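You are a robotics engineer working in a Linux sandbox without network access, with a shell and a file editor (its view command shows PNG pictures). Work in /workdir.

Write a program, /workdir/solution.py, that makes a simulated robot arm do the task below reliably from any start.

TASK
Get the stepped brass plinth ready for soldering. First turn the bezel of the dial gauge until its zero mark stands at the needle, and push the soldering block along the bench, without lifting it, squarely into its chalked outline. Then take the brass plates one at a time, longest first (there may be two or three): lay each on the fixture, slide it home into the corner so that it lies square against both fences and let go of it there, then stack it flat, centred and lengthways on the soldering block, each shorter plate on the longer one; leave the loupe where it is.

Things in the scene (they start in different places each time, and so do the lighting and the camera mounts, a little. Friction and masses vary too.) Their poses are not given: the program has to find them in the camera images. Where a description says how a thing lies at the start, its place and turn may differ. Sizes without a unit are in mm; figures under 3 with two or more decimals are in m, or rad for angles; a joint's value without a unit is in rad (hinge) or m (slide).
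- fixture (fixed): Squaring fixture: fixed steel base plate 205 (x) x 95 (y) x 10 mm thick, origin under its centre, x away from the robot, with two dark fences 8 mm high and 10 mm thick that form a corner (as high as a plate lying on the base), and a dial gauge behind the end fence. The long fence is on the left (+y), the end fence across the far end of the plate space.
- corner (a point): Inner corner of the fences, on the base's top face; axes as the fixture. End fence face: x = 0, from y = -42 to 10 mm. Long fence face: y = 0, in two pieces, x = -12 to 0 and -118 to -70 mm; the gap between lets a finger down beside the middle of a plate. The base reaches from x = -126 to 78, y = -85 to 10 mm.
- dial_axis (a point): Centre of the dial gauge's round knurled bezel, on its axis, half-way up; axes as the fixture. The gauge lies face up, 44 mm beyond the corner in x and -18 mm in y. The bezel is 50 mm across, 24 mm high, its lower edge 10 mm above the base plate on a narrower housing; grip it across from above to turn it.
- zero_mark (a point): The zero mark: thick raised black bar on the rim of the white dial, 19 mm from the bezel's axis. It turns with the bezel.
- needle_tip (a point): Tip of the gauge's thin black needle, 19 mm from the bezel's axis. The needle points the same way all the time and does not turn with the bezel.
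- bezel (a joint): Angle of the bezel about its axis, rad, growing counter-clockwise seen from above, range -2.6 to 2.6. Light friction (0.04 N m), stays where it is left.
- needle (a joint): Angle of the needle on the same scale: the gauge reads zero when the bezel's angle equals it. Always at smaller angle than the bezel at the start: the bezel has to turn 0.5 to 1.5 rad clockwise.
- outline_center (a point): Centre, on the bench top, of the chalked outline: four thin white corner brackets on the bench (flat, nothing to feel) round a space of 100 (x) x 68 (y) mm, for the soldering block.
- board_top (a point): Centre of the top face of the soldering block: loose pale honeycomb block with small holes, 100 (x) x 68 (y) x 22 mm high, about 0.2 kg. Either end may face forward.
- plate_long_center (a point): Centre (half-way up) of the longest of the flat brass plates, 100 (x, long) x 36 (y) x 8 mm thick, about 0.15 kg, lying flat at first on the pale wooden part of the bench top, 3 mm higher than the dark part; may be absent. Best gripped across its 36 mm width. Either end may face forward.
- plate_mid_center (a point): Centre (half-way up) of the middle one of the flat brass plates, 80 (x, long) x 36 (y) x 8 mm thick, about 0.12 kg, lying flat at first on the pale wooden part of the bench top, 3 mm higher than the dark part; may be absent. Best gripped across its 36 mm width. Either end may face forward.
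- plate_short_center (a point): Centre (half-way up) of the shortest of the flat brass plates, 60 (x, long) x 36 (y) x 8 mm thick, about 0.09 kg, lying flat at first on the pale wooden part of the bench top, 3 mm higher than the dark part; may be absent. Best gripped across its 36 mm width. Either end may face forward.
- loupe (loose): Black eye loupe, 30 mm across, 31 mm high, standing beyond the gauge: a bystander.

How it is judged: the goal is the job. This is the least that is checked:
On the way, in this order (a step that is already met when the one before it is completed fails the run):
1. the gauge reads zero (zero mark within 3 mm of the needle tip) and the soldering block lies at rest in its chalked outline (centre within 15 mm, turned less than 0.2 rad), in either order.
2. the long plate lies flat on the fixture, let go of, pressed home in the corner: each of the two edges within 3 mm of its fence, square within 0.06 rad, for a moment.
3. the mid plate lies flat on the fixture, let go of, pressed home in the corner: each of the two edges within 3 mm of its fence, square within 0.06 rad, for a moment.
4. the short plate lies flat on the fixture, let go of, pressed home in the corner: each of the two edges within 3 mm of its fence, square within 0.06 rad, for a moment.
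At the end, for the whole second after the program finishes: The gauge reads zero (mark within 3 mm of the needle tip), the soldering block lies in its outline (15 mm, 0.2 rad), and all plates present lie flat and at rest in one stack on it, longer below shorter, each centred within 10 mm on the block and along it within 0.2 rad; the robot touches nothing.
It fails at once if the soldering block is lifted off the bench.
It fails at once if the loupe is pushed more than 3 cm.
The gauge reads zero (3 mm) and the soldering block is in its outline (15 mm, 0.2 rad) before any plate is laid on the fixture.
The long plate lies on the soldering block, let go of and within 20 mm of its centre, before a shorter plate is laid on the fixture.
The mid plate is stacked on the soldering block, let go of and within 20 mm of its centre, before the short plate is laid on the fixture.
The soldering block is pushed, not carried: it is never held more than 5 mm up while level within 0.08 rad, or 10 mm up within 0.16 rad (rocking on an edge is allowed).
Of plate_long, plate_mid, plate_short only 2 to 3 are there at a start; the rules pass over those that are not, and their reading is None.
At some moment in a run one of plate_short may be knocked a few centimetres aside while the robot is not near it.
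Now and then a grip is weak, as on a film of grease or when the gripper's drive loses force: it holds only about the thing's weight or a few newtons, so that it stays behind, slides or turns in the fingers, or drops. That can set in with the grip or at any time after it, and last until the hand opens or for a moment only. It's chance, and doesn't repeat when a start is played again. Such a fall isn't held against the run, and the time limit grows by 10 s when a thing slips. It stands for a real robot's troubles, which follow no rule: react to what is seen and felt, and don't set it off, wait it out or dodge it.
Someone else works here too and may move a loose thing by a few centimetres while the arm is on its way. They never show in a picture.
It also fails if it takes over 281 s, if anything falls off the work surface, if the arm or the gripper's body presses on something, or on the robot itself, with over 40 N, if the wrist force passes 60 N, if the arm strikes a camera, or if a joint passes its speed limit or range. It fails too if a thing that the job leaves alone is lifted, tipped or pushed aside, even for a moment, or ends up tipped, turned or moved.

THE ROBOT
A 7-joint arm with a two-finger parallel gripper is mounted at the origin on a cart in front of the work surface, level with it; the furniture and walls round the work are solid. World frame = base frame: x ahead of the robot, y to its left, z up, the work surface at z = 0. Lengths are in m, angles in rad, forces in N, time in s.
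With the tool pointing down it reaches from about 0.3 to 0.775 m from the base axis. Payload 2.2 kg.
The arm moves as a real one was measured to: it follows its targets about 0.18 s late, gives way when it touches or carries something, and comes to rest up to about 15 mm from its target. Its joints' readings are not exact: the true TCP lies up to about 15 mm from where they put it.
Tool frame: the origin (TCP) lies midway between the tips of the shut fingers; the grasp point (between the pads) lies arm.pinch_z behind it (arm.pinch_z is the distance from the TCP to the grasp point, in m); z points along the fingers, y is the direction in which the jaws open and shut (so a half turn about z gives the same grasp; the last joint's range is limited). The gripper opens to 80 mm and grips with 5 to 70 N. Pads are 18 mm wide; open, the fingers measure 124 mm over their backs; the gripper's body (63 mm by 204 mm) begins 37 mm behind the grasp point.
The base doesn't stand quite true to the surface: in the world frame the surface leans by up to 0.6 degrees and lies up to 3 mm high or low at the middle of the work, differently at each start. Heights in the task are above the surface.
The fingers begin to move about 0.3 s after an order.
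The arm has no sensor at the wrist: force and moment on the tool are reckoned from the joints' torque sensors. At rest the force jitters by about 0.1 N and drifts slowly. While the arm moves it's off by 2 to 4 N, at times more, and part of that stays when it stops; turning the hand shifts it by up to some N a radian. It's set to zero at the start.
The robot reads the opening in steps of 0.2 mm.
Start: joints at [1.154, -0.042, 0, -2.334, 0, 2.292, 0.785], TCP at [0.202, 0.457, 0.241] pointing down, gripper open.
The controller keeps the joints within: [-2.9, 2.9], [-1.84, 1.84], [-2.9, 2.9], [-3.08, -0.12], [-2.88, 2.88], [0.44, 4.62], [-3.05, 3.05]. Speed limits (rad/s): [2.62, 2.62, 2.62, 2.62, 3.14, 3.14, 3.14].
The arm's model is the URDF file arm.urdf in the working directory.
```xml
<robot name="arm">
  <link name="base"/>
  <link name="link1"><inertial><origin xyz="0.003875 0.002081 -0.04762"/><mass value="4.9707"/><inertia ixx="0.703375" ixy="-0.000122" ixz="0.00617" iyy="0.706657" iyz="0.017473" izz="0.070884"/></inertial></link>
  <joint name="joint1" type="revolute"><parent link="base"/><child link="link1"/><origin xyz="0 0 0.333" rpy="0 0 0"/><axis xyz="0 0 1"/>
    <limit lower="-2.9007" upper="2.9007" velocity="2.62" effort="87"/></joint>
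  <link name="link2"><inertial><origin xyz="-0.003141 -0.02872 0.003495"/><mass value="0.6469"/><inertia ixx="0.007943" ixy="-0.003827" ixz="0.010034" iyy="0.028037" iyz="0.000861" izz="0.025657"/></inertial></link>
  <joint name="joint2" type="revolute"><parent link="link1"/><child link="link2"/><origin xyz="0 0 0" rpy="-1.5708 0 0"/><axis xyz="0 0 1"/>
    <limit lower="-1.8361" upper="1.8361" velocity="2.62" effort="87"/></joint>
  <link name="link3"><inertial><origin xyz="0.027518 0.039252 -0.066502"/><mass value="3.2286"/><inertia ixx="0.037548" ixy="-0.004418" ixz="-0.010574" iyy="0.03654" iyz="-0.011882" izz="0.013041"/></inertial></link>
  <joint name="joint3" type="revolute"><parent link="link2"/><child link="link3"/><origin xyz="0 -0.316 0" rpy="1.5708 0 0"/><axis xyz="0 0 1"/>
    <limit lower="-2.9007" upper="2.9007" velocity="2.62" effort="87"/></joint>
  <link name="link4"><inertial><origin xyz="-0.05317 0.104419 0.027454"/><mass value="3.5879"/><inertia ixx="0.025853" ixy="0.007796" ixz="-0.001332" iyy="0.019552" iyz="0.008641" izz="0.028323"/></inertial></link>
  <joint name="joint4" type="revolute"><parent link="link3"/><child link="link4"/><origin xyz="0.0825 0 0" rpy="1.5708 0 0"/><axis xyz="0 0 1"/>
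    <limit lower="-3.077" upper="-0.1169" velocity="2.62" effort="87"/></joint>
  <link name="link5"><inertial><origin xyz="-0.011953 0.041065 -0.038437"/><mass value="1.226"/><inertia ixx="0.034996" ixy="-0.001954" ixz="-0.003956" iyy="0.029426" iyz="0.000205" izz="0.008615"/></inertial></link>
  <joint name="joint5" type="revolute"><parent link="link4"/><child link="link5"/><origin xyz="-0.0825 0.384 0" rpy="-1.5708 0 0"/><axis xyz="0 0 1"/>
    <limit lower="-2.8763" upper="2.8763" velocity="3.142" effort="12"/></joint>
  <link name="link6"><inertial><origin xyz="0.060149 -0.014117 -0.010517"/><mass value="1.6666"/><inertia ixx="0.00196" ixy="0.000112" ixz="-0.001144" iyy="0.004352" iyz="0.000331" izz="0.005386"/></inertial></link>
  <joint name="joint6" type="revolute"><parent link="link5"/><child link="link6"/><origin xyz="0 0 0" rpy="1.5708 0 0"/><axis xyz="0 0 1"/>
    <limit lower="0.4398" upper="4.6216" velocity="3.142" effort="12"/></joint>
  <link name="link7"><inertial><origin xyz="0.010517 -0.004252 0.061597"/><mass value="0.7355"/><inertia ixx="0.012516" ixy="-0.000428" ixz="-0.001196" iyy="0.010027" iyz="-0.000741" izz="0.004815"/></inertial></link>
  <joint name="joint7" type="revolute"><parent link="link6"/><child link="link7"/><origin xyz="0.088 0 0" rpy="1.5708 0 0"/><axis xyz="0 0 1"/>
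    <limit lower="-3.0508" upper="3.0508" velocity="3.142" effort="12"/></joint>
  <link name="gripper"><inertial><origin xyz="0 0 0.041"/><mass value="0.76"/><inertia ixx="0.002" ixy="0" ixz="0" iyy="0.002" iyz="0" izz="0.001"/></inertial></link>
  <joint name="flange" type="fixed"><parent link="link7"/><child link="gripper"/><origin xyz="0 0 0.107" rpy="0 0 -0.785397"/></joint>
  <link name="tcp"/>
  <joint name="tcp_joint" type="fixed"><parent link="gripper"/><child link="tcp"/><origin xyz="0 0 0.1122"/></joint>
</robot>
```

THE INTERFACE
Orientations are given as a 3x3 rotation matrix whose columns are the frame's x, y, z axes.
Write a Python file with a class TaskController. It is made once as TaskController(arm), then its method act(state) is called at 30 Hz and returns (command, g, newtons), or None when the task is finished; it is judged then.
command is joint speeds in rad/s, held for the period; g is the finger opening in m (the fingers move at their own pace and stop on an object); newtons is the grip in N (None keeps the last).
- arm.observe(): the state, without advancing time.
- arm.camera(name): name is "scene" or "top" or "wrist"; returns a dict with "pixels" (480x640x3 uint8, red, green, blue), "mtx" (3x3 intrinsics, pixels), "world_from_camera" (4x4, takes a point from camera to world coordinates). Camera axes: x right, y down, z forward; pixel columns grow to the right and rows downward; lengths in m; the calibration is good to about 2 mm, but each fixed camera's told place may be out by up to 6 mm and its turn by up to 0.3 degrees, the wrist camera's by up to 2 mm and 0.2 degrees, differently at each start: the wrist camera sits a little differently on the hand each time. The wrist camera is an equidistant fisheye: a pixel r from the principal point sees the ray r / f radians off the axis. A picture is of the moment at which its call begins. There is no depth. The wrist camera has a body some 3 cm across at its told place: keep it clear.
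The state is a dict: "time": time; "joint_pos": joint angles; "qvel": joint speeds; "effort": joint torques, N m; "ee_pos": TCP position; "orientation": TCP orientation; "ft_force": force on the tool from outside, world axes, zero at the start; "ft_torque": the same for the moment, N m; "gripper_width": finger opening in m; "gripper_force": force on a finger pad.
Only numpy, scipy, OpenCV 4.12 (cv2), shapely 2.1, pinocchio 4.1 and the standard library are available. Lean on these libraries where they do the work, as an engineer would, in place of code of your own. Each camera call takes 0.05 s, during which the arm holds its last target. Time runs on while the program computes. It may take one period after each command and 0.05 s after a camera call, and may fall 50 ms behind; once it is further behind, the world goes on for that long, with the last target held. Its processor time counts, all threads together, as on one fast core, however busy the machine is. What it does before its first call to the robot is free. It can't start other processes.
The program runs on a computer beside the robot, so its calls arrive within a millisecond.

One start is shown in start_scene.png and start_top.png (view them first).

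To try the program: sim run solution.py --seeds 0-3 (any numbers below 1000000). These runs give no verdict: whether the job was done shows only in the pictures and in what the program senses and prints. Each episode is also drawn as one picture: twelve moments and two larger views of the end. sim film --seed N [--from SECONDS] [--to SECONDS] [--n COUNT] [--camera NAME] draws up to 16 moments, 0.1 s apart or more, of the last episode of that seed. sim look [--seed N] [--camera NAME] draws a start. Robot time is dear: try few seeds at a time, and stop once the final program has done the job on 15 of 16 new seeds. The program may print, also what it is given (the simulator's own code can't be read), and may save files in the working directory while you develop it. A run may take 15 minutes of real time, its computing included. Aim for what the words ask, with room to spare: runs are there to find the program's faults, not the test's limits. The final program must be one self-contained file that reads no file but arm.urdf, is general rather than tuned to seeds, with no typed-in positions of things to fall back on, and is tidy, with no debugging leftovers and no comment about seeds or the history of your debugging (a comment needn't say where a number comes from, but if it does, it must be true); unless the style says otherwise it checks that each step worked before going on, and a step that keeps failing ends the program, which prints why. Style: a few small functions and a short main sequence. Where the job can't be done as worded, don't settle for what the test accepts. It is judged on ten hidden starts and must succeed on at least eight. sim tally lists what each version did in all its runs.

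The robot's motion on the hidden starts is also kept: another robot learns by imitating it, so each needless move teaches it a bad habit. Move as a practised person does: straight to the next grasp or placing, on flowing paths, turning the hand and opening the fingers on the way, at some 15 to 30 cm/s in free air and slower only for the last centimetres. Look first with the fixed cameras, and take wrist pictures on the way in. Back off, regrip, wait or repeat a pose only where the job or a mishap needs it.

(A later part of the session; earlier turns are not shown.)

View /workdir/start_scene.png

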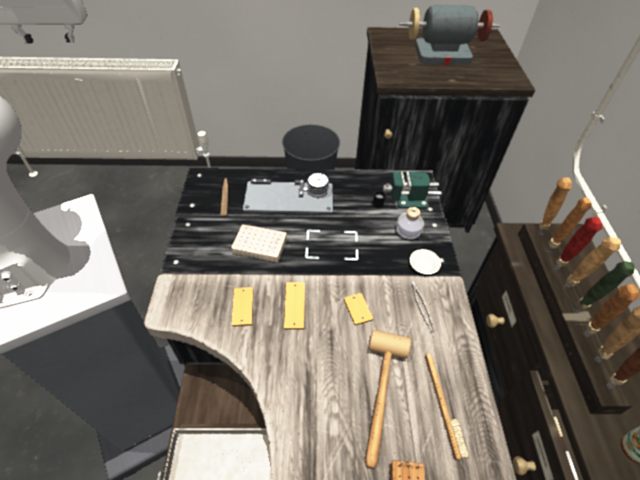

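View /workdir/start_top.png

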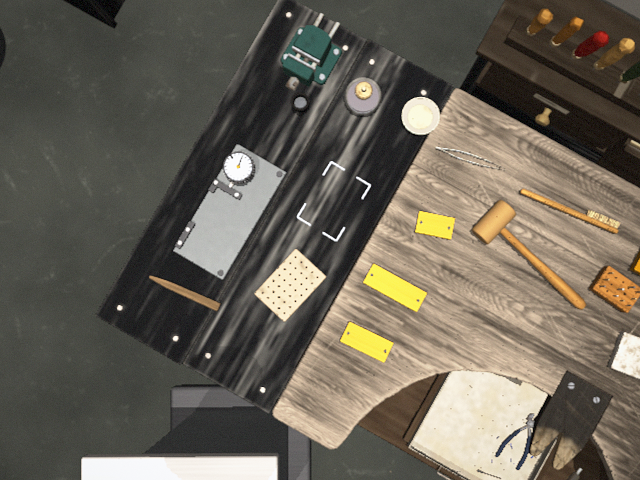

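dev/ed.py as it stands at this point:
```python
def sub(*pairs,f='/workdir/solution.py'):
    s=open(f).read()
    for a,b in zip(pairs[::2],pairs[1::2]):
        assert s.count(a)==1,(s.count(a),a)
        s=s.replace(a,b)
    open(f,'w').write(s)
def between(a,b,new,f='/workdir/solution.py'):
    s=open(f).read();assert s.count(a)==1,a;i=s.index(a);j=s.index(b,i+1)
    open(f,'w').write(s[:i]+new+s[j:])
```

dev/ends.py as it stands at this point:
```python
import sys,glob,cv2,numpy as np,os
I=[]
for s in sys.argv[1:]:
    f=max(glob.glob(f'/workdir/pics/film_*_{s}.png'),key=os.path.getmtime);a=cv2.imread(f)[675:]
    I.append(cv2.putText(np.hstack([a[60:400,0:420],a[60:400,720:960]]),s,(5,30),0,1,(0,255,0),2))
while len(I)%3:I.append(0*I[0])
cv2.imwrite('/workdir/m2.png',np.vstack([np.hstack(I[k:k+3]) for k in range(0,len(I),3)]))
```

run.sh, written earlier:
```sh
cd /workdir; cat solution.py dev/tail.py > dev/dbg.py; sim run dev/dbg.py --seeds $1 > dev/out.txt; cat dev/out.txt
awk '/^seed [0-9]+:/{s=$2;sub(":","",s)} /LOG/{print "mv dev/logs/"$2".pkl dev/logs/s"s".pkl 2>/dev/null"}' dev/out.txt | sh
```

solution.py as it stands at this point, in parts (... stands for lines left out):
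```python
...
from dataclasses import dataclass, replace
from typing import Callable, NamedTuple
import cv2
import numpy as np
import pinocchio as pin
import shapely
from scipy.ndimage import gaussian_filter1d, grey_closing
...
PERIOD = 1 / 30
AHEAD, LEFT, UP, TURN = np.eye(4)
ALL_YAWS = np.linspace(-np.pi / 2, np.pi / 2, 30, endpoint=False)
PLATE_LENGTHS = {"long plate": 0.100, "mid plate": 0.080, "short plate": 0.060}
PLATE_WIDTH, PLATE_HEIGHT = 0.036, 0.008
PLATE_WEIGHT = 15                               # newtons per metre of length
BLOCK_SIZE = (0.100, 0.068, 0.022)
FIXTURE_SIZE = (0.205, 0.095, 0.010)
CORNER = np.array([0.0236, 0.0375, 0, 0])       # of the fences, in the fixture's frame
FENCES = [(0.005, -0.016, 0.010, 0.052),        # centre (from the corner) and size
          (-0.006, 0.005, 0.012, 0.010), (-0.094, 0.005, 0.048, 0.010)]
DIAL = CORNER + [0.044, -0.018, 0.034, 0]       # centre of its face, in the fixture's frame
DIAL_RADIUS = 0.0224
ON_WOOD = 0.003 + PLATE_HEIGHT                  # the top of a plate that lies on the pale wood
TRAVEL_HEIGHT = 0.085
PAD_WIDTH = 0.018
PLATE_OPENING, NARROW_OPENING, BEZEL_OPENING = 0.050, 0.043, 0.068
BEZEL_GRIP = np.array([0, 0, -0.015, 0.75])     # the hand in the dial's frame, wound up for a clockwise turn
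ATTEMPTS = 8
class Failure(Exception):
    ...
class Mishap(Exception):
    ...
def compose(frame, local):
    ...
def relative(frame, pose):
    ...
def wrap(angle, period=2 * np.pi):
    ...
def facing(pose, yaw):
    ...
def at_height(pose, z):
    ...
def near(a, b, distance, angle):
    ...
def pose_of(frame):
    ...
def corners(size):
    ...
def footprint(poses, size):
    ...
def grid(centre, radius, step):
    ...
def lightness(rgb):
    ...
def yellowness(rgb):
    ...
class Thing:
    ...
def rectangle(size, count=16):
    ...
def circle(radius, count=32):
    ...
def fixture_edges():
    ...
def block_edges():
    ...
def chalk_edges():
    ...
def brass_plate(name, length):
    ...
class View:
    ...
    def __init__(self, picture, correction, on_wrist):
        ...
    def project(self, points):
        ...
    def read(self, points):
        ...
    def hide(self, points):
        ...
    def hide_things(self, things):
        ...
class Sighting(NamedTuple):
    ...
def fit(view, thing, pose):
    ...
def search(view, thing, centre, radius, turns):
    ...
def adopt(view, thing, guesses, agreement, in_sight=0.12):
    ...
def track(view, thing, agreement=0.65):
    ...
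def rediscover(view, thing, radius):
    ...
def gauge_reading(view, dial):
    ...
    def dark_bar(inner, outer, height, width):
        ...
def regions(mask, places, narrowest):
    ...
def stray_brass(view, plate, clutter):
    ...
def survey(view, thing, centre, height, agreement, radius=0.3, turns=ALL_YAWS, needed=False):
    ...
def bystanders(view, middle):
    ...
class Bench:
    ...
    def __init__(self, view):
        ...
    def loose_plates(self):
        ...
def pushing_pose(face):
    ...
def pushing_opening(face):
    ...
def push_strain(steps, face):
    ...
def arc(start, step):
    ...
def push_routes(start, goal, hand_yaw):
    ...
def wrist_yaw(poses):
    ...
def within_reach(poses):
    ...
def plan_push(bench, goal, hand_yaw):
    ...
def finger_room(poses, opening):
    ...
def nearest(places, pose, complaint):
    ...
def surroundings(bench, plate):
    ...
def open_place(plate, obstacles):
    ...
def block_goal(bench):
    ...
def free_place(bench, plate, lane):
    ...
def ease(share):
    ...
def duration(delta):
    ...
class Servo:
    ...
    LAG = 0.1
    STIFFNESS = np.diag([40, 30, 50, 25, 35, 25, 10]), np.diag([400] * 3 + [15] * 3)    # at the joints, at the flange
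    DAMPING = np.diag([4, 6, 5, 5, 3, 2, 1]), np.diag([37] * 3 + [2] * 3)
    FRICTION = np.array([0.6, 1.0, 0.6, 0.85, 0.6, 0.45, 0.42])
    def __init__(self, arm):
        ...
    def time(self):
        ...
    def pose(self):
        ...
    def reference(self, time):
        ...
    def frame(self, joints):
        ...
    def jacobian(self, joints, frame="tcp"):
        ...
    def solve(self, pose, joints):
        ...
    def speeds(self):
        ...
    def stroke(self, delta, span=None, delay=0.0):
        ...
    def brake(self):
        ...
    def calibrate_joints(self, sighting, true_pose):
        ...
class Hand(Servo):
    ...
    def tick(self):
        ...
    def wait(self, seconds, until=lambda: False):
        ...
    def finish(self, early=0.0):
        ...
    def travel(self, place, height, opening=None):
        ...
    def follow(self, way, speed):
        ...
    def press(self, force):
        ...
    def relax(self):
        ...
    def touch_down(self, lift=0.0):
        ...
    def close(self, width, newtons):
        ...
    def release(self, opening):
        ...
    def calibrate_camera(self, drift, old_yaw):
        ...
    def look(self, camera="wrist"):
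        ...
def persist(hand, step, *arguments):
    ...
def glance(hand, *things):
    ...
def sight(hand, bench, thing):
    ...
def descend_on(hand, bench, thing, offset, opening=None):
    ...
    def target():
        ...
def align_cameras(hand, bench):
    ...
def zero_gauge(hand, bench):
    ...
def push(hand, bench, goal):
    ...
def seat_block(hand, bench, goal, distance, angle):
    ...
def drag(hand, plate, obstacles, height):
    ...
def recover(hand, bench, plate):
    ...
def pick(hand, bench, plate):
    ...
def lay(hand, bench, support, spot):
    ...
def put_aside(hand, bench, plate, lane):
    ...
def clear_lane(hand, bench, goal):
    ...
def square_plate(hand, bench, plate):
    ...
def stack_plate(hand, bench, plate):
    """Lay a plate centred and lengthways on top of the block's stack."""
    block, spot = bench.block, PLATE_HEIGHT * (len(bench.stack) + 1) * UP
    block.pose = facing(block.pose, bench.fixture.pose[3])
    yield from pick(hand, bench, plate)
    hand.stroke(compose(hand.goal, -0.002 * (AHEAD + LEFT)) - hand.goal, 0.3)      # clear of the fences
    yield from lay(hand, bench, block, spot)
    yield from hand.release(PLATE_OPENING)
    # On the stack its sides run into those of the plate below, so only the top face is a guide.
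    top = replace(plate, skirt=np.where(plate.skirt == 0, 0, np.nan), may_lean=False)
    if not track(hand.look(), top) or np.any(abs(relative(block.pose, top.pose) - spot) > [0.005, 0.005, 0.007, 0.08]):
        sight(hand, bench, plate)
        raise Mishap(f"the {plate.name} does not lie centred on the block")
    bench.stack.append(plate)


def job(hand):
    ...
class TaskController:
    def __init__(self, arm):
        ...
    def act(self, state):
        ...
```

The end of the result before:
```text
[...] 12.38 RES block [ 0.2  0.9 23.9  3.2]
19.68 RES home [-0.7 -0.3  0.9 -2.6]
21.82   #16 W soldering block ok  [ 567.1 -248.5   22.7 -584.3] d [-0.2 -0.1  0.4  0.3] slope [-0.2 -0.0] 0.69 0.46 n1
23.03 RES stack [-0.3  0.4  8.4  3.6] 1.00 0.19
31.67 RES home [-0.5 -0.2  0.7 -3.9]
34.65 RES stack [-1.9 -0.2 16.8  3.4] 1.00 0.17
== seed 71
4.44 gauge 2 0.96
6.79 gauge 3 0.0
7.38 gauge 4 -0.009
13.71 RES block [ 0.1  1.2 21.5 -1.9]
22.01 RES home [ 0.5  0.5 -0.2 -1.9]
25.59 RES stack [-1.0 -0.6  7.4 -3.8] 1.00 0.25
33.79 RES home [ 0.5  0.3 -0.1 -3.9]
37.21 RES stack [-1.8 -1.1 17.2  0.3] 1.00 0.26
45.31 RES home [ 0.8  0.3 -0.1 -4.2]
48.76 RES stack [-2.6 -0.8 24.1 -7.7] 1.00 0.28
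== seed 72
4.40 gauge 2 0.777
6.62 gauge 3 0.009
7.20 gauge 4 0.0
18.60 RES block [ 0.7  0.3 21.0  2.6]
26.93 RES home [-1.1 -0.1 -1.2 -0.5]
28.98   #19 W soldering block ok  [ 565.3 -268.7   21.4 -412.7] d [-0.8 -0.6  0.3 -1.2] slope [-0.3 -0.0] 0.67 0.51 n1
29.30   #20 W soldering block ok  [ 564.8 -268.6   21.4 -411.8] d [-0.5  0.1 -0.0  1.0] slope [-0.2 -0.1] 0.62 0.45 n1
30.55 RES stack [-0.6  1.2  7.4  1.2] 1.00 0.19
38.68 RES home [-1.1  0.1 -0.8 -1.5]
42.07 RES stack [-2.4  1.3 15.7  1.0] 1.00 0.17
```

```bash
cd /workdir; sh dev/run.sh 73,74 dev/inject.py; python3 dev/show.py 73,74 res | grep -v '  #'
```

```text
seed 73: ran (57.78 s, 0.94 s of it while the program computed)
  peaks (forces smoothed over 0.04 s; joint_speed as a share of its limit): {'wrist_N': 17.75, 'joint_speed': 0.44}; upsets: ['plate_short knocked at 7.7 s']
  printed:
    17.8 s: the long plate slipped out of the fingers
    28.8 s: the long plate slipped out of the fingers
    38.8 s: the long plate does not lie centred on the block
    41.6 s: the long plate does not lie centred on the block
    44.5 s: the long plate does not lie centred on the block
    47.4 s: the long plate does not lie centred on the block
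    50.3 s: the long plate does not lie centred on the block
    53.3 s: the long plate does not lie centred on the block
    56.3 s: the long plate does not lie centred on the block
    Stopped: gave up after 8 attempts: the long plate does not lie centred on the block
    LOG dcae0b03
seed 74: ran (65.47 s, 1.8 s of it while the program computed)
  peaks (forces smoothed over 0.04 s; joint_speed as a share of its limit): {'wrist_N': 14.7, 'joint_speed': 0.63}; upsets: ['plate_short knocked at 13.6 s']
  printed:
    4.2 s: lost sight of the dial
    22.5 s: the long plate slipped out of the fingers
    34.1 s: the long plate slipped out of the fingers
    35.8 s: the long plate did not land flat
    45.5 s: the short plate slipped out of the fingers
    55.5 s: the short plate slipped out of the fingers
    57.3 s: the short plate did not land flat
    61.4 s: lost sight of the soldering block
    LOG d643b8e9
seed 73 drawn, picture: /workdir/pics/film_27_73.png
seed 74 drawn, picture: /workdir/pics/film_27_74.png
2 run
== seed 73
4.37 gauge 2 0.925
6.72 gauge 3 0.009
7.30 gauge 4 0.009
12.11 RES block [ 1.0  1.4 20.4 -5.0]
15.34 INJECT ('square_plate', 'long plate') 2.16
17.84 !! the long plate slipped out of the fingers
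17.84 RES home [ -5.2 -17.2  -7.0 -24.1]
25.04 RES home [-0.4  0.6 -0.4 -2.6]
27.31 INJECT ('stack_plate', 'long plate') 1.22
28.84 !! the long plate slipped out of the fingers
28.84 RES stack [-91.8 196.1  -3.9  99.3] 1.00 0.80
38.77 !! the long plate does not lie centred on the block
38.77 RES stack [ 0.7  0.6  7.2 -1.8] 0.72 0.36
41.61 !! the long plate does not lie centred on the block
41.61 RES stack [-0.4  0.0  7.1 -4.9] 0.76 0.41
44.54 !! the long plate does not lie centred on the block
44.54 RES stack [-0.1  0.1  7.0 -3.0] 0.76 0.41
47.41 !! the long plate does not lie centred on the block
47.41 RES stack [-0.5  0.1  7.2 -5.4] 0.74 0.39
50.31 !! the long plate does not lie centred on the block
50.31 RES stack [-0.2  0.2  7.3 -5.0] 0.74 0.39
53.31 !! the long plate does not lie centred on the block
53.31 RES stack [-0.1  0.1  7.0 -3.1] 0.73 0.38
56.27 !! the long plate does not lie centred on the block
56.27 RES stack [-0.2  0.2  6.8 -4.0] 0.73 0.38
== seed 74
4.25 !! lost sight of the dial
4.50 gauge 3 0.951
6.82 gauge 4 0.009
7.40 gauge 5 0.009
11.71 RES block [ -14.8  -29.4   24.9 -388.0]
17.39 RES block [-2.7 -1.1 24.2 -1.0]
20.89 INJECT ('square_plate', 'long plate') 1.25
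22.46 !! the long plate slipped out of the fingers
22.46 RES home [ -47.1 -161.0   -7.0 -230.7]
30.84 RES home [-0.1 -0.9  0.6 -2.1]
33.04 INJECT ('stack_plate', 'long plate') 0.7
34.08 !! the long plate slipped out of the fingers
34.08 RES stack [-100.5  177.1   -8.0  -16.1] 0.95 0.80
35.84 !! the long plate did not land flat
35.84 RES stack [ -2.7 -13.9  13.8  -1.6] 0.57 1.00
41.87 RES stack [0.7 0.6 8.5 5.0] 1.00 0.20
44.83 INJECT ('square_plate', 'short plate') 0.33
45.50 !! the short plate slipped out of the fingers
45.50 RES home [ 146.0 -313.5   -6.7 -934.8]
53.93 RES home [ 0.3 -0.8  1.5 -5.2]
54.48 INJECT ('stack_plate', 'short plate') 0.73
55.55 !! the short plate slipped out of the fingers
55.55 RES stack [-75.9 173.1  -5.7 -18.8] 1.00 0.54
57.28 !! the short plate did not land flat
57.28 RES stack [ 25.0   3.8 -13.3   2.9] 0.00 1.00
61.43 !! lost sight of the soldering block
61.43 RES stack [ 7.3 -1.2  4.5  6.5] 0.40 0.69
63.32 RES stack [-0.1  2.0 16.4 -5.7] 1.00 0.24
```

```bash
cd /workdir; python3 dev/show.py 73 ev 28 42; python3 dev/show.py 74 ev 3 5;python3 dev/show.py 74 ev 55 66
```

```text
== seed 73
28.84 !! the long plate slipped out of the fingers
28.84 RES stack [-91.8 196.1  -3.9  99.3] 1.00 0.80
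29.68 >> stack_plate long plate
30.34   #22 W long plate      NO  [ 568.0 -248.8   11.1 -467.1] d [0.2 1.1 0.1 2.6] slope [ -3.9 -33.4] 0.50 0.80 n2
30.34   #22 W long plate      ok  [ 577.4 -195.5   10.4 -284.3] d [  9.7  54.3  -0.6 185.4] slope [-8.4 -5.4] 0.74 0.78 n12
30.34   #23 T long plate      NO  [ 633.0 -212.8   10.4 -298.8] d [ 55.6 -17.3   0.0 -14.6] slope [0.0 0.0] 0.00 1.00 n4
34.67   #24 W long plate      ok  [ 588.0 -189.3   10.0 -246.1] d [-1.4 -5.8 -0.4 38.2] slope [-14.8   2.1] 0.78 0.45 n2
35.06   #25 W long plate      ok  [ 586.1 -188.6    9.7 -246.5] d [-2.0  0.7 -0.2 -0.5] slope [-7.2 -9.9] 0.73 0.74 n2
37.44   #26 W long plate      NO  [ 569.7 -252.0   92.1 -427.0] d [ 0.1  0.1 -1.6  1.9] slope [-2.8 -6.5] 0.60 0.25 n2
37.44   #26 W soldering block ok  [ 566.5 -268.4   22.2 -473.3] d [-0.8 -0.9  1.8  3.1] slope [ 0.4 -0.0] 0.85 0.53 n1
37.76   #27 W long plate      NO  [ 566.0 -267.1   83.9 -474.9] d [ 0.1  0.3 -1.2 -0.7] slope [-14.1   1.2] 0.58 0.24 n2
37.76   #27 W soldering block ok  [ 566.1 -268.4   21.5 -476.5] d [-0.4 -0.0 -0.7 -3.2] slope [-0.4 -0.0] 0.98 0.49 n1
38.77   #28 W long plate      NO  [ 565.1 -268.8   31.4 -478.5] d [-0.4 -0.8 -0.1 -3.2] slope [-0.0 -0.0] 0.47 0.19 n2
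38.77   #29 W long plate      ok  [ 566.9 -268.2   28.7 -478.3] d [ 1.4 -0.3 -2.9 -3.1] slope [ -2.2 -13.1] 0.72 0.36 n2
38.77 !! the long plate does not lie centred on the block
38.77 RES stack [ 0.7  0.6  7.2 -1.8] 0.72 0.36
38.77 >> stack_plate long plate
40.01   #30 W long plate      NO  [ 566.1 -270.5   81.8 -485.1] d [ 0.2  0.4  0.9 -5.9] slope [ 8.6 -0.0] 0.58 0.24 n2
40.01   #30 W soldering block ok  [ 566.1 -268.4   21.6 -474.0] d [ 0.1 -0.0  0.1  2.5] slope [-0.1 -0.1] 0.93 0.43 n1
40.33   #31 W long plate      NO  [ 565.3 -268.3   83.0 -482.9] d [ 0.2  0.4  0.7 -6.4] slope [ 7.9 -0.5] 0.58 0.24 n2
40.33   #31 W soldering block ok  [ 566.0 -268.5   21.2 -474.2] d [-0.1 -0.0 -0.3 -0.2] slope [-0.2  0.0] 0.97 0.48 n1
41.61   #32 W long plate      NO  [ 565.6 -268.4   28.7 -478.3] d [ 0.1  0.2  0.0 -2.0] slope [-0.0  0.0] 0.50 0.20 n2
41.61   #33 W long plate      ok  [ 565.7 -268.3   28.4 -479.0] d [ 0.2  0.4 -0.3 -2.8] slope [ 3.1 -3.0] 0.76 0.41 n2
41.61 !! the long plate does not lie centred on the block
41.61 RES stack [-0.4  0.0  7.1 -4.9] 0.76 0.41
41.61 >> stack_plate long plate
== seed 74
3.67   #1 W fixture         ok  [ 557.7  -81.3   15.4 -460.1] d [13.4  0.4  5.4  8.3] slope [ 21.3 -35.0] 0.88 1.00 n3
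3.67 >> zero_gauge
4.25   #2 W dial            NO  [ 616.4  -96.0   48.7 -468.4] d [ 3.0 -1.3  4.7  0.0] slope [-0.3  0.1] 0.59 1.00 n2
4.25 !! lost sight of the dial
4.25 RES mount 0j
4.25 >> zero_gauge
4.50   #3 W dial            ok  [ 614.0  -97.3   45.8 -468.4] d [ 0.5 -2.6  1.8 -0.0] slope [-0.9  0.5] 0.94 1.00 n2
4.50 gauge 3 0.951
== seed 74
55.55 !! the short plate slipped out of the fingers
55.55 RES stack [-75.9 173.1  -5.7 -18.8] 1.00 0.54
56.38 >> stack_plate short plate
57.28   #46 W short plate     NO  [ 525.8 -130.1    9.8 -462.5] d [-18.1  21.3  -1.2  -2.5] slope [41.9 41.9] 0.28 0.80 n2
57.28   #46 W short plate     NO  [ 539.1  -97.5   10.8 -345.6] d [ -4.8  53.8  -0.2 114.5] slope [-44.5 165.1] 0.83 0.72 n12
57.28   #47 T short plate     NO  [ 565.2 -260.0   11.0 -450.6] d [  21.3 -108.6    0.0    9.4] slope [0.0 0.0] 0.00 1.00 n12
57.28 !! the short plate did not land flat
57.28 RES stack [ 25.0   3.8 -13.3   2.9] 0.00 1.00
57.28 >> stack_plate short plate
57.80   #48 W short plate     ok  [ 540.3 -101.9   13.8 -354.1] d [-4.3  4.4  2.8 50.2] slope [ -1.9 191.7] 0.84 0.80 n2
57.80   #49 T short plate     NO  [600.1 -39.6  13.8  74.2] d [ 59.7  62.3   0.0 428.3] slope [0.0 0.0] 0.42 1.00 n4
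58.70   #50 W short plate     ok  [ 542.7 -107.3   17.8 -375.9] d [  2.4  -5.4   4.0 -21.9] slope [ 40.5 199.4] 1.00 0.80 n2
59.05   #51 W short plate     ok  [ 542.9 -108.1   17.8 -377.7] d [ 0.2 -0.8 -0.0 -1.8] slope [ 55.0 165.8] 0.97 0.80 n2
61.43   #52 W short plate     NO  [ 539.8 -234.9   89.1 -442.4] d [-0.5  1.6  0.7  5.3] slope [4.7 7.4] 0.57 0.17 n2
61.43   #52 W soldering block NO  [ 542.4 -253.9   27.3 -451.2] d [ 1.4 -1.5  3.0  2.3] slope [0.4 0.1] 0.55 0.56 n1
61.43   #52 W soldering block NO  [ 542.4 -253.9   27.3 -451.2] d [ 1.4 -1.5  3.0  2.3] slope [0.4 0.1] 0.55 0.56 n2
61.43   #52 W soldering block NO  [ 547.1 -256.7   28.8 -446.9] d [ 6.0 -4.3  4.5  6.5] slope [-0.2  0.1] 0.40 0.69 n4
61.43 !! lost sight of the soldering block
61.43 RES stack [ 7.3 -1.2  4.5  6.5] 0.40 0.69
61.43 >> stack_plate short plate
61.78   #53 W short plate     NO  [ 540.2 -253.5   90.6 -488.9] d [  0.7   1.6   2.0 -32.3] slope [17.7  8.7] 0.81 0.20 n2
61.78   #53 W soldering block ok  [ 541.2 -252.3   24.7 -453.7] d [ 0.2  0.1  0.4 -0.2] slope [-0.1 -0.1] 0.89 0.47 n1
62.00   #54 W short plate     ok  [ 542.3 -253.2   92.6 -490.7] d [  2.4   0.7   4.9 -36.3] slope [50.2 35.1] 1.00 0.20 n2
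62.00   #54 W soldering block ok  [ 541.0 -252.2   24.2 -454.7] d [-0.2  0.1 -0.5 -1.0] slope [-0.2 -0.0] 0.88 0.48 n1
63.32   #55 W short plate     ok  [ 541.9 -250.4   40.7 -460.4] d [ 1.3  1.9 -3.1 -7.8] slope [-0.3 -0.1] 1.00 0.24 n2
63.32 RES stack [-0.1  2.0 16.4 -5.7] 1.00 0.24
```

```bash
cd /workdir; python3 dev/show.py 73 p 22 24 25 26 28 29
```

View /workdir/m.png

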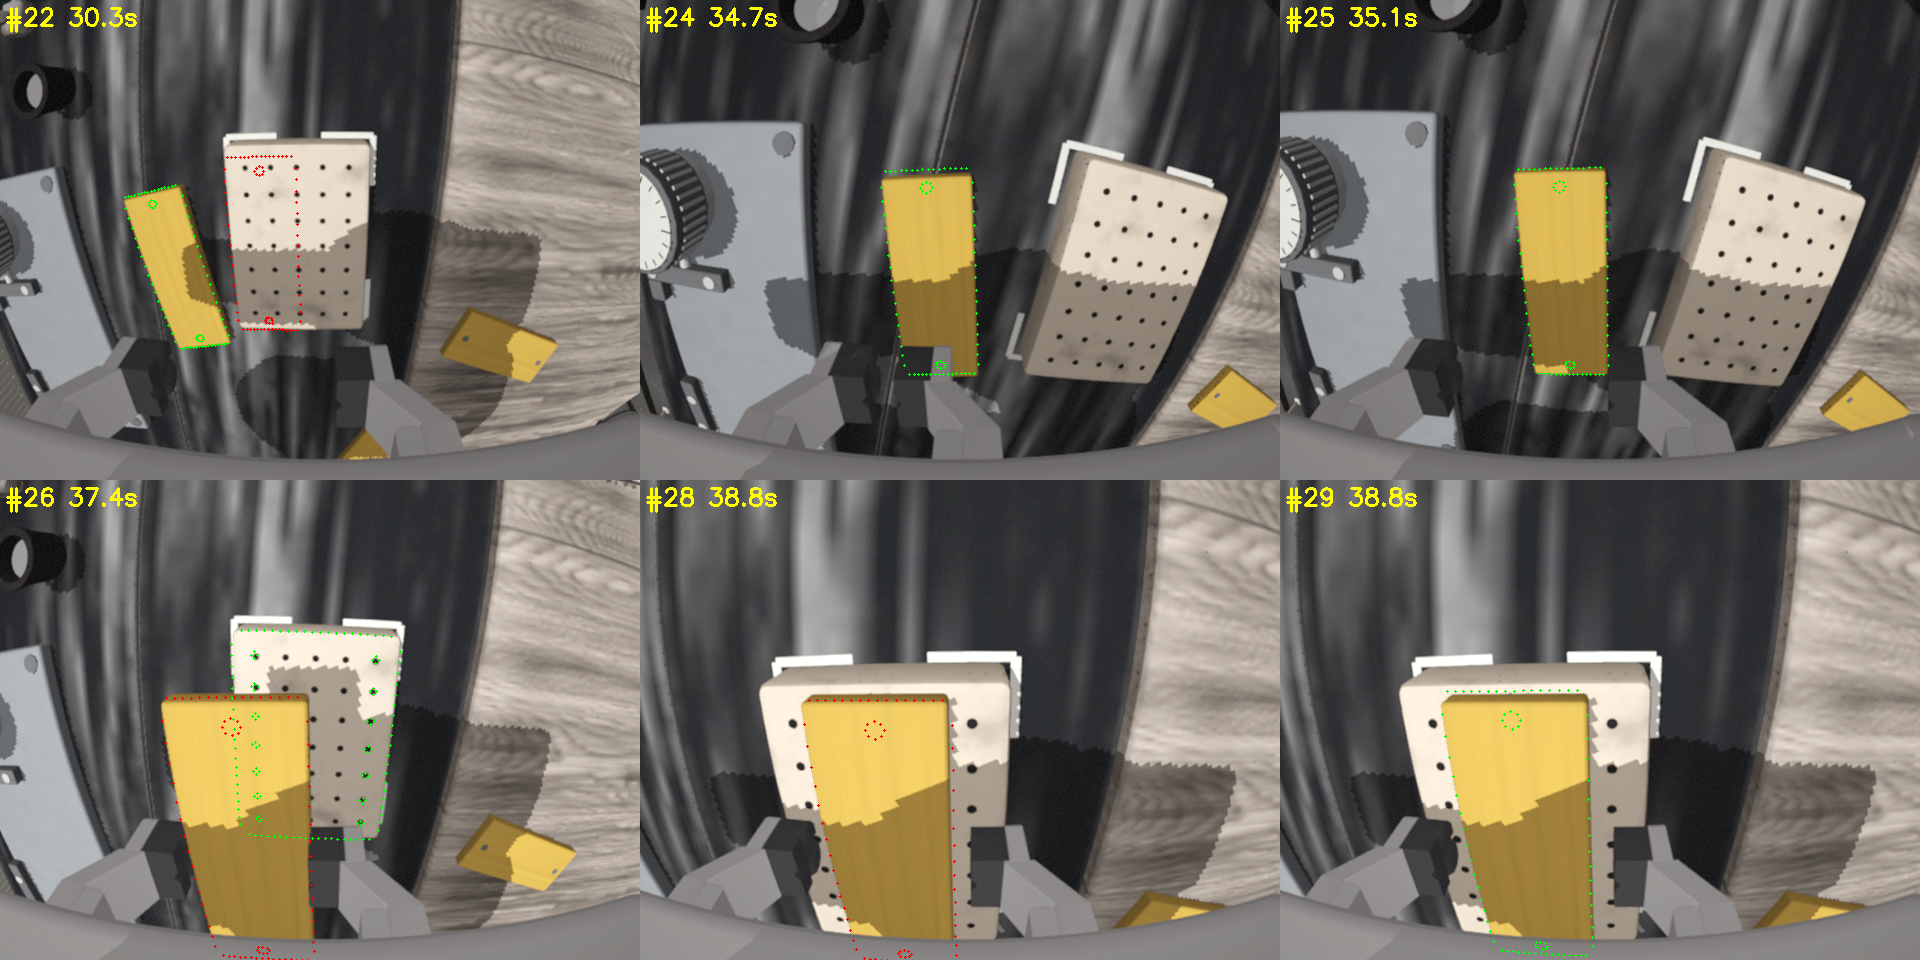

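```bash
cd /workdir/dev; python3 - <<'E'
from ed import *
between('    # On the stack its sides','    bench.stack.append','''    # On the stack its sides run into those of the plate below, so the top face with its pins is the better guide.
    top = replace(plate, skirt=np.where(plate.skirt == 0, 0, np.nan), may_lean=False)
    if track(hand.look(), top):
        plate.pose = top.pose
    else:
        sight(hand, bench, plate)       # a plate that has turned over in a fall shows no pins
    if np.any(abs(relative(block.pose, plate.pose) - spot) > [0.005, 0.005, 0.007, 0.08]):
        raise Mishap(f"the {plate.name} does not lie centred on the block")
''')
E
cd ..; awk 'length>120' solution.py; python3 -m pyflakes solution.py 2>/dev/null; python3 dev/ends.py 25 71 72 73 74
```

View /workdir/m2.png

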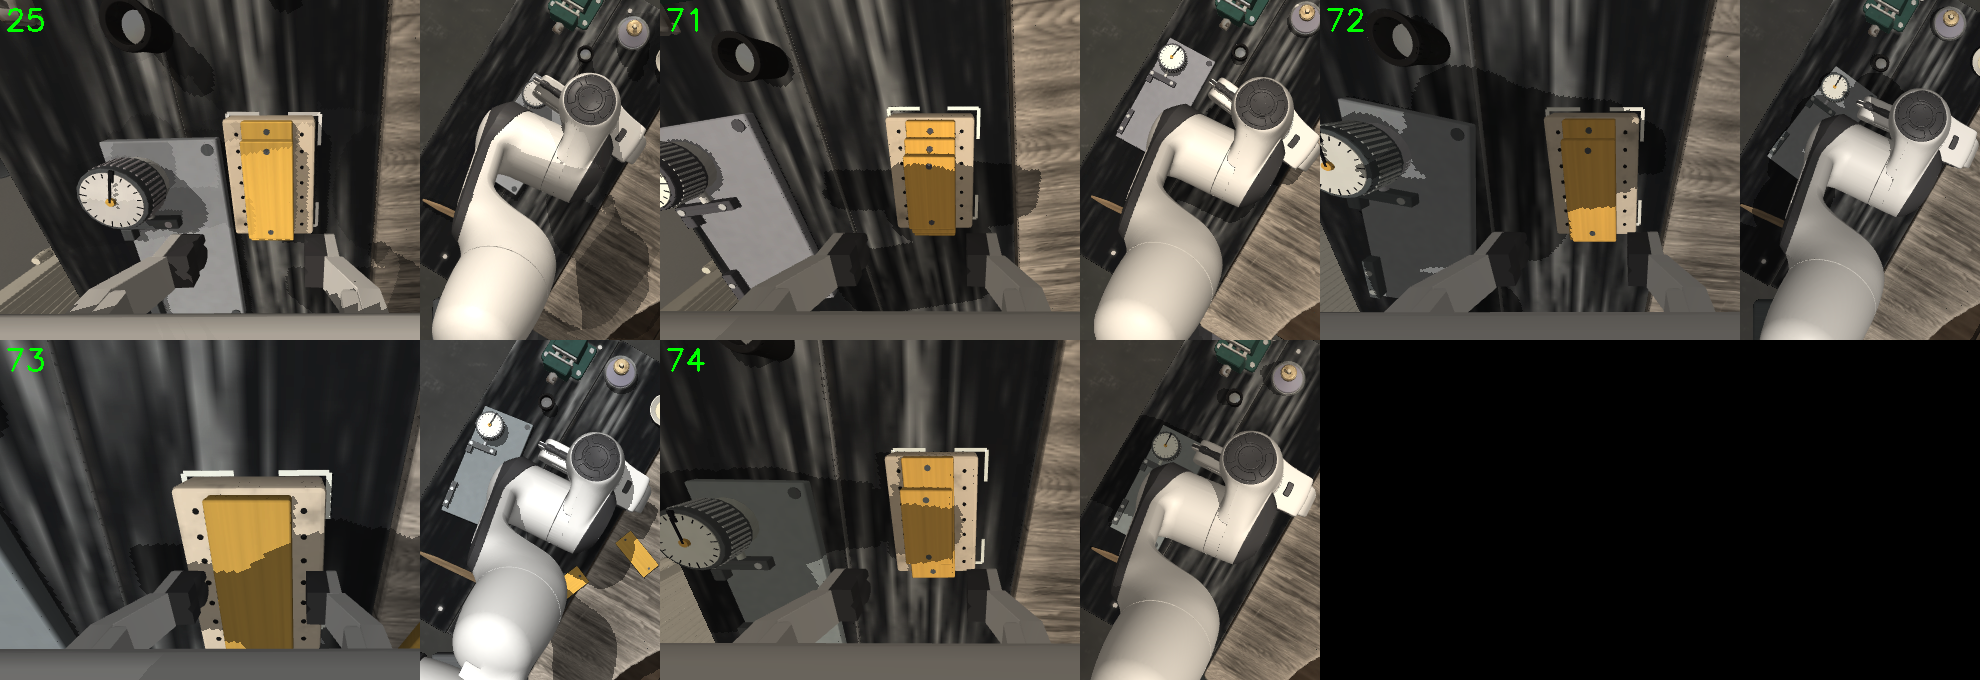

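```bash
cd /workdir; sim run solution.py --seeds 101-106; python3 dev/ends.py 101 102 103 104 105 106
```

View /workdir/m2.png

```text
seed 101: ran (59.07 s, 0.9 s of it while the program computed)
  peaks (forces smoothed over 0.04 s; joint_speed as a share of its limit): {'wrist_N': 12.86, 'joint_speed': 0.56}; upsets: ['plate_short knocked at 32.3 s']
  printed:
    38.3 s: the mid plate slipped out of the fingers
seed 102: ran (37.66 s, 0.71 s of it while the program computed)
  peaks (forces smoothed over 0.04 s; joint_speed as a share of its limit): {'wrist_N': 15.42, 'joint_speed': 0.42}; upsets: ['solder_board was moved 26 mm at 3.0 s']
seed 103: ran (1.99 s, 0.64 s of it while the program computed)
  peaks (forces smoothed over 0.04 s; joint_speed as a share of its limit): {'wrist_N': 0.02, 'joint_speed': 0.0}
  printed:
    Stopped: cannot see the outline
seed 104: ran (37.85 s, 0.77 s of it while the program computed)
  peaks (forces smoothed over 0.04 s; joint_speed as a share of its limit): {'wrist_N': 14.08, 'joint_speed': 0.48}
seed 105: ran (52.48 s, 0.71 s of it while the program computed)
  peaks (forces smoothed over 0.04 s; joint_speed as a share of its limit): {'wrist_N': 14.46, 'joint_speed': 0.52}; upsets: ['solder_board was moved 29 mm at 3.2 s']
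  printed:
    6.5 s: lost sight of the dial
seed 106: ran (49.68 s, 0.72 s of it while the program computed)
  peaks (forces smoothed over 0.04 s; joint_speed as a share of its limit): {'wrist_N': 14.08, 'joint_speed': 0.67}
seed 101 drawn, picture: /workdir/pics/film_33_101.png
seed 102 drawn, picture: /workdir/pics/film_33_102.png
seed 104 drawn, picture: /workdir/pics/film_33_104.png
seed 105 drawn, picture: /workdir/pics/film_33_105.png
seed 106 drawn, picture: /workdir/pics/film_33_106.png
6 run
Traceback (most recent call last):
  File "/workdir/dev/ends.py", line 4, in <module>
    f=max(glob.glob(f'/workdir/pics/film_*_{s}.png'),key=os.path.getmtime);a=cv2.imread(f)[675:]
ValueError: max() iterable argument is empty
```

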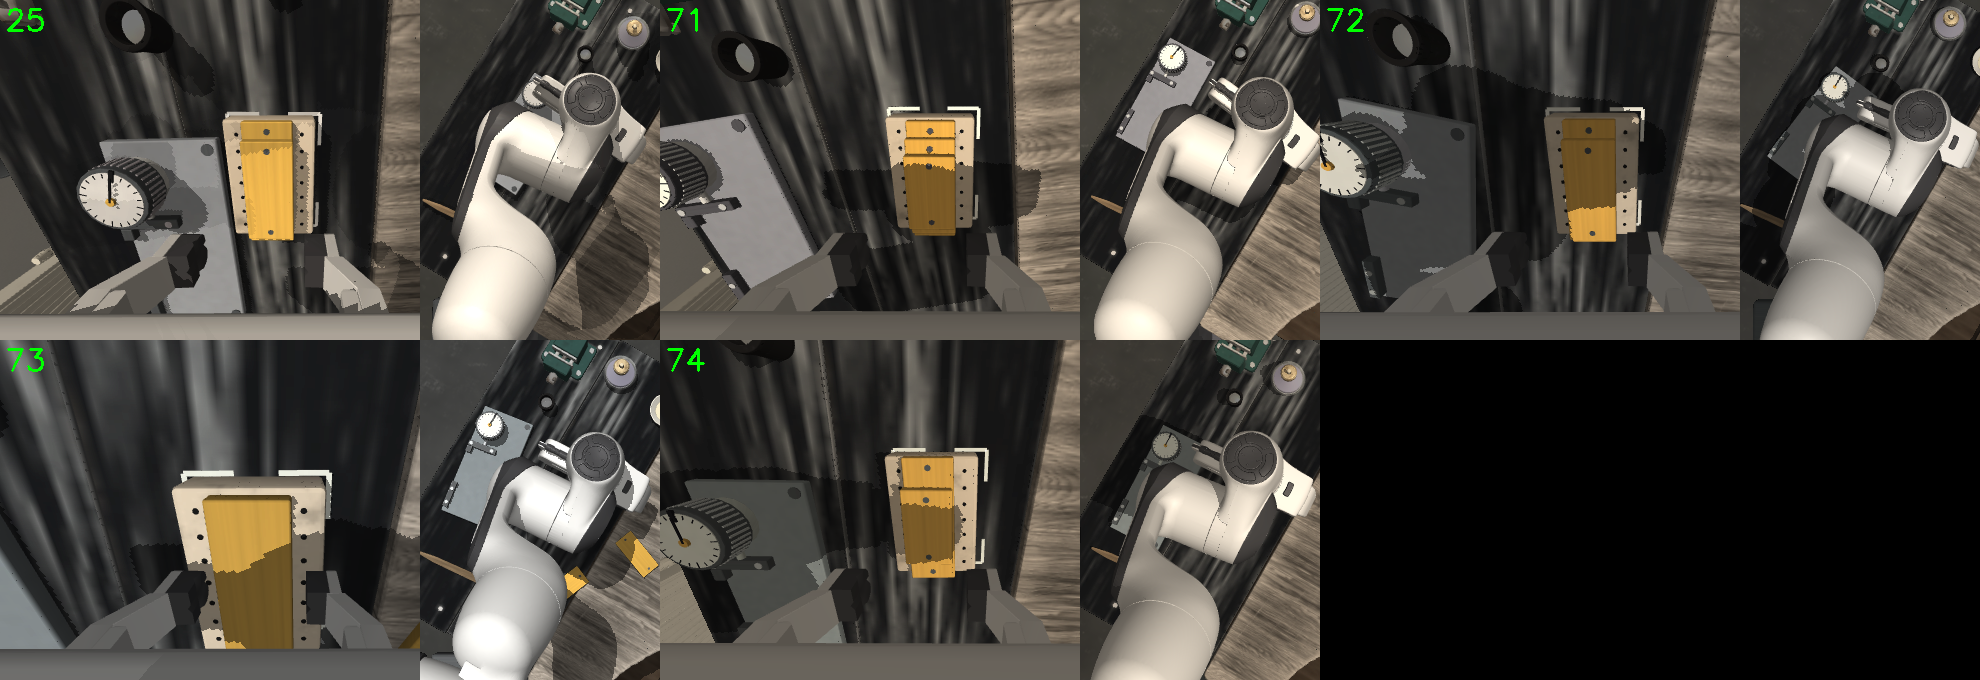

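```bash
cd /workdir; python3 dev/ends.py 101 102 104 105 106; sh dev/run.sh 103; python3 dev/show.py 103 ev; python3 dev/show.py 103 p 0 1; cat dev/ts.py; ls dev/top | head -3; sim look --help
```

View /workdir/m.png

View /workdir/m2.png

```text
seed 103: ran (2.03 s, 0.58 s of it while the program computed)
  peaks (forces smoothed over 0.04 s; joint_speed as a share of its limit): {'wrist_N': 0.02, 'joint_speed': 0.0}
  printed:
    Stopped: cannot see the outline
    LOG 912388f9
1 run
== seed 103
0.00   #0 T fixture         ok  [ 541.3 -189.4   10.0 -417.3] d None slope [0.0 0.0] 0.98 1.00 n4
0.00   #0 T soldering block ok  [505.7 -40.6  22.0 226.3] d None slope [0.0 0.0] 1.00 1.00 n4
0.00   #0 T long plate      NO  [  436.0  -406.3    11.0 -1190.7] d None slope [0.0 0.0] 0.00 1.00 n4
0.00   #0 T mid plate       ok  [  439.8  -415.5    11.0 -1187.5] d None slope [0.0 0.0] 1.00 1.00 n4
0.00   #0 T short plate     ok  [ 336.1 -373.4   11.0  700.4] d None slope [0.0 0.0] 1.00 1.00 n4
0.00   #0 T outline         NO  [ 377.6    7.8    0.0 1027.9] d None slope [0.0 0.0] 0.44 1.00 n4
import sys,time,pickle;sys.path.insert(0,'.')
from solution import *
import solution as S
np.set_printoptions(precision=3,suppress=True,linewidth=200)
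L,P=pickle.load(open('dev/p1.pkl','rb'));F=pickle.load(open('dev/F.pkl','rb'))
oa=S.adopt;log=[]
def ad(v,t,g,a):
    log.append('%s %.2f'%(t.name[:3],max(fit(v,t,x).agreement for x in g)));return oa(v,t,g,a)
if 'q' in sys.argv:S.adopt=ad
def poly(im,v,g,c,z=0):
    for p in shapely.get_parts(g):
        if p.is_empty: continue
        xy=np.array(p.exterior.coords);cv2.polylines(im,[np.int32(v.project(np.c_[xy,z+0*xy[:,0]]).round())],True,c,1)
ims=[]
for s in range(1,71):
    im=cv2.imread(f'dev/top/{s}.png');K=P['top'][0]['mtx'].copy();K[0,0]*=F[s]
    v=View(dict(P['top'][0],pixels=im[...,::-1].copy(),mtx=K),np.eye(4),False);t0=time.process_time();log.clear();o=''
    try:
        b=Bench(v);o='%.2fs'%(time.process_time()-t0)
        poly(im,v,b.pale,(255,0,0));poly(im,v,b.clutter,(0,0,255))
        g=block_goal(b);seat=footprint(g,BLOCK_SIZE);lane=(seat|footprint(b.block.pose,BLOCK_SIZE)).convex_hull
        o+=' n=%d shift %.0f'%(len(b.plates),1e3*np.hypot(*(g-b.outline.pose)[:2]))
        for p in b.plates:
            if lane.distance(footprint(p.pose,p.size))<.003 or seat.intersects(finger_room(p.pose,.05)):
                t0=time.process_time();p.pose=free_place(b,p,lane);poly(im,v,footprint(p.pose,p.size),(255,0,255));o+=' aside(%.2fs)'%(time.process_time()-t0)
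        y=-.7
        for k in range(5):
            if near(b.block.pose,g,.006,.08):break
            t0=time.process_time();f,path=plan_push(b,g,y)[:2];o+=' | face %d x%d %.2fs'%(f,len(path)//11,time.process_time()-t0)
            h=compose(path,pushing_pose(f));y=wrist_yaw(h[-1]);b.block.pose=path[-1]
            cv2.polylines(im,[np.int32(v.project(h))],False,(0,255,0),2);poly(im,v,footprint(path[-1],BLOCK_SIZE),(0,200,0))
    except Failure as e:o+=' FAIL '+str(e)
    print(s,*log,o);ims.append(cv2.putText(im[20:440,110:510].copy(),str(s),(5,25),0,.8,(0,255,0),2))
for n,a in(('m',0),('m2',20),('m3',40)):cv2.imwrite(n+'.png',np.vstack([np.hstack(ims[k:k+5]) for k in range(a,a+20,5)]))
1.png
10.png
11.png
usage: sim look [-h] [--seed SEED] [--camera CAMERA]

options:
  -h, --help       show this help message and exit
  --seed SEED
  --camera CAMERA
```

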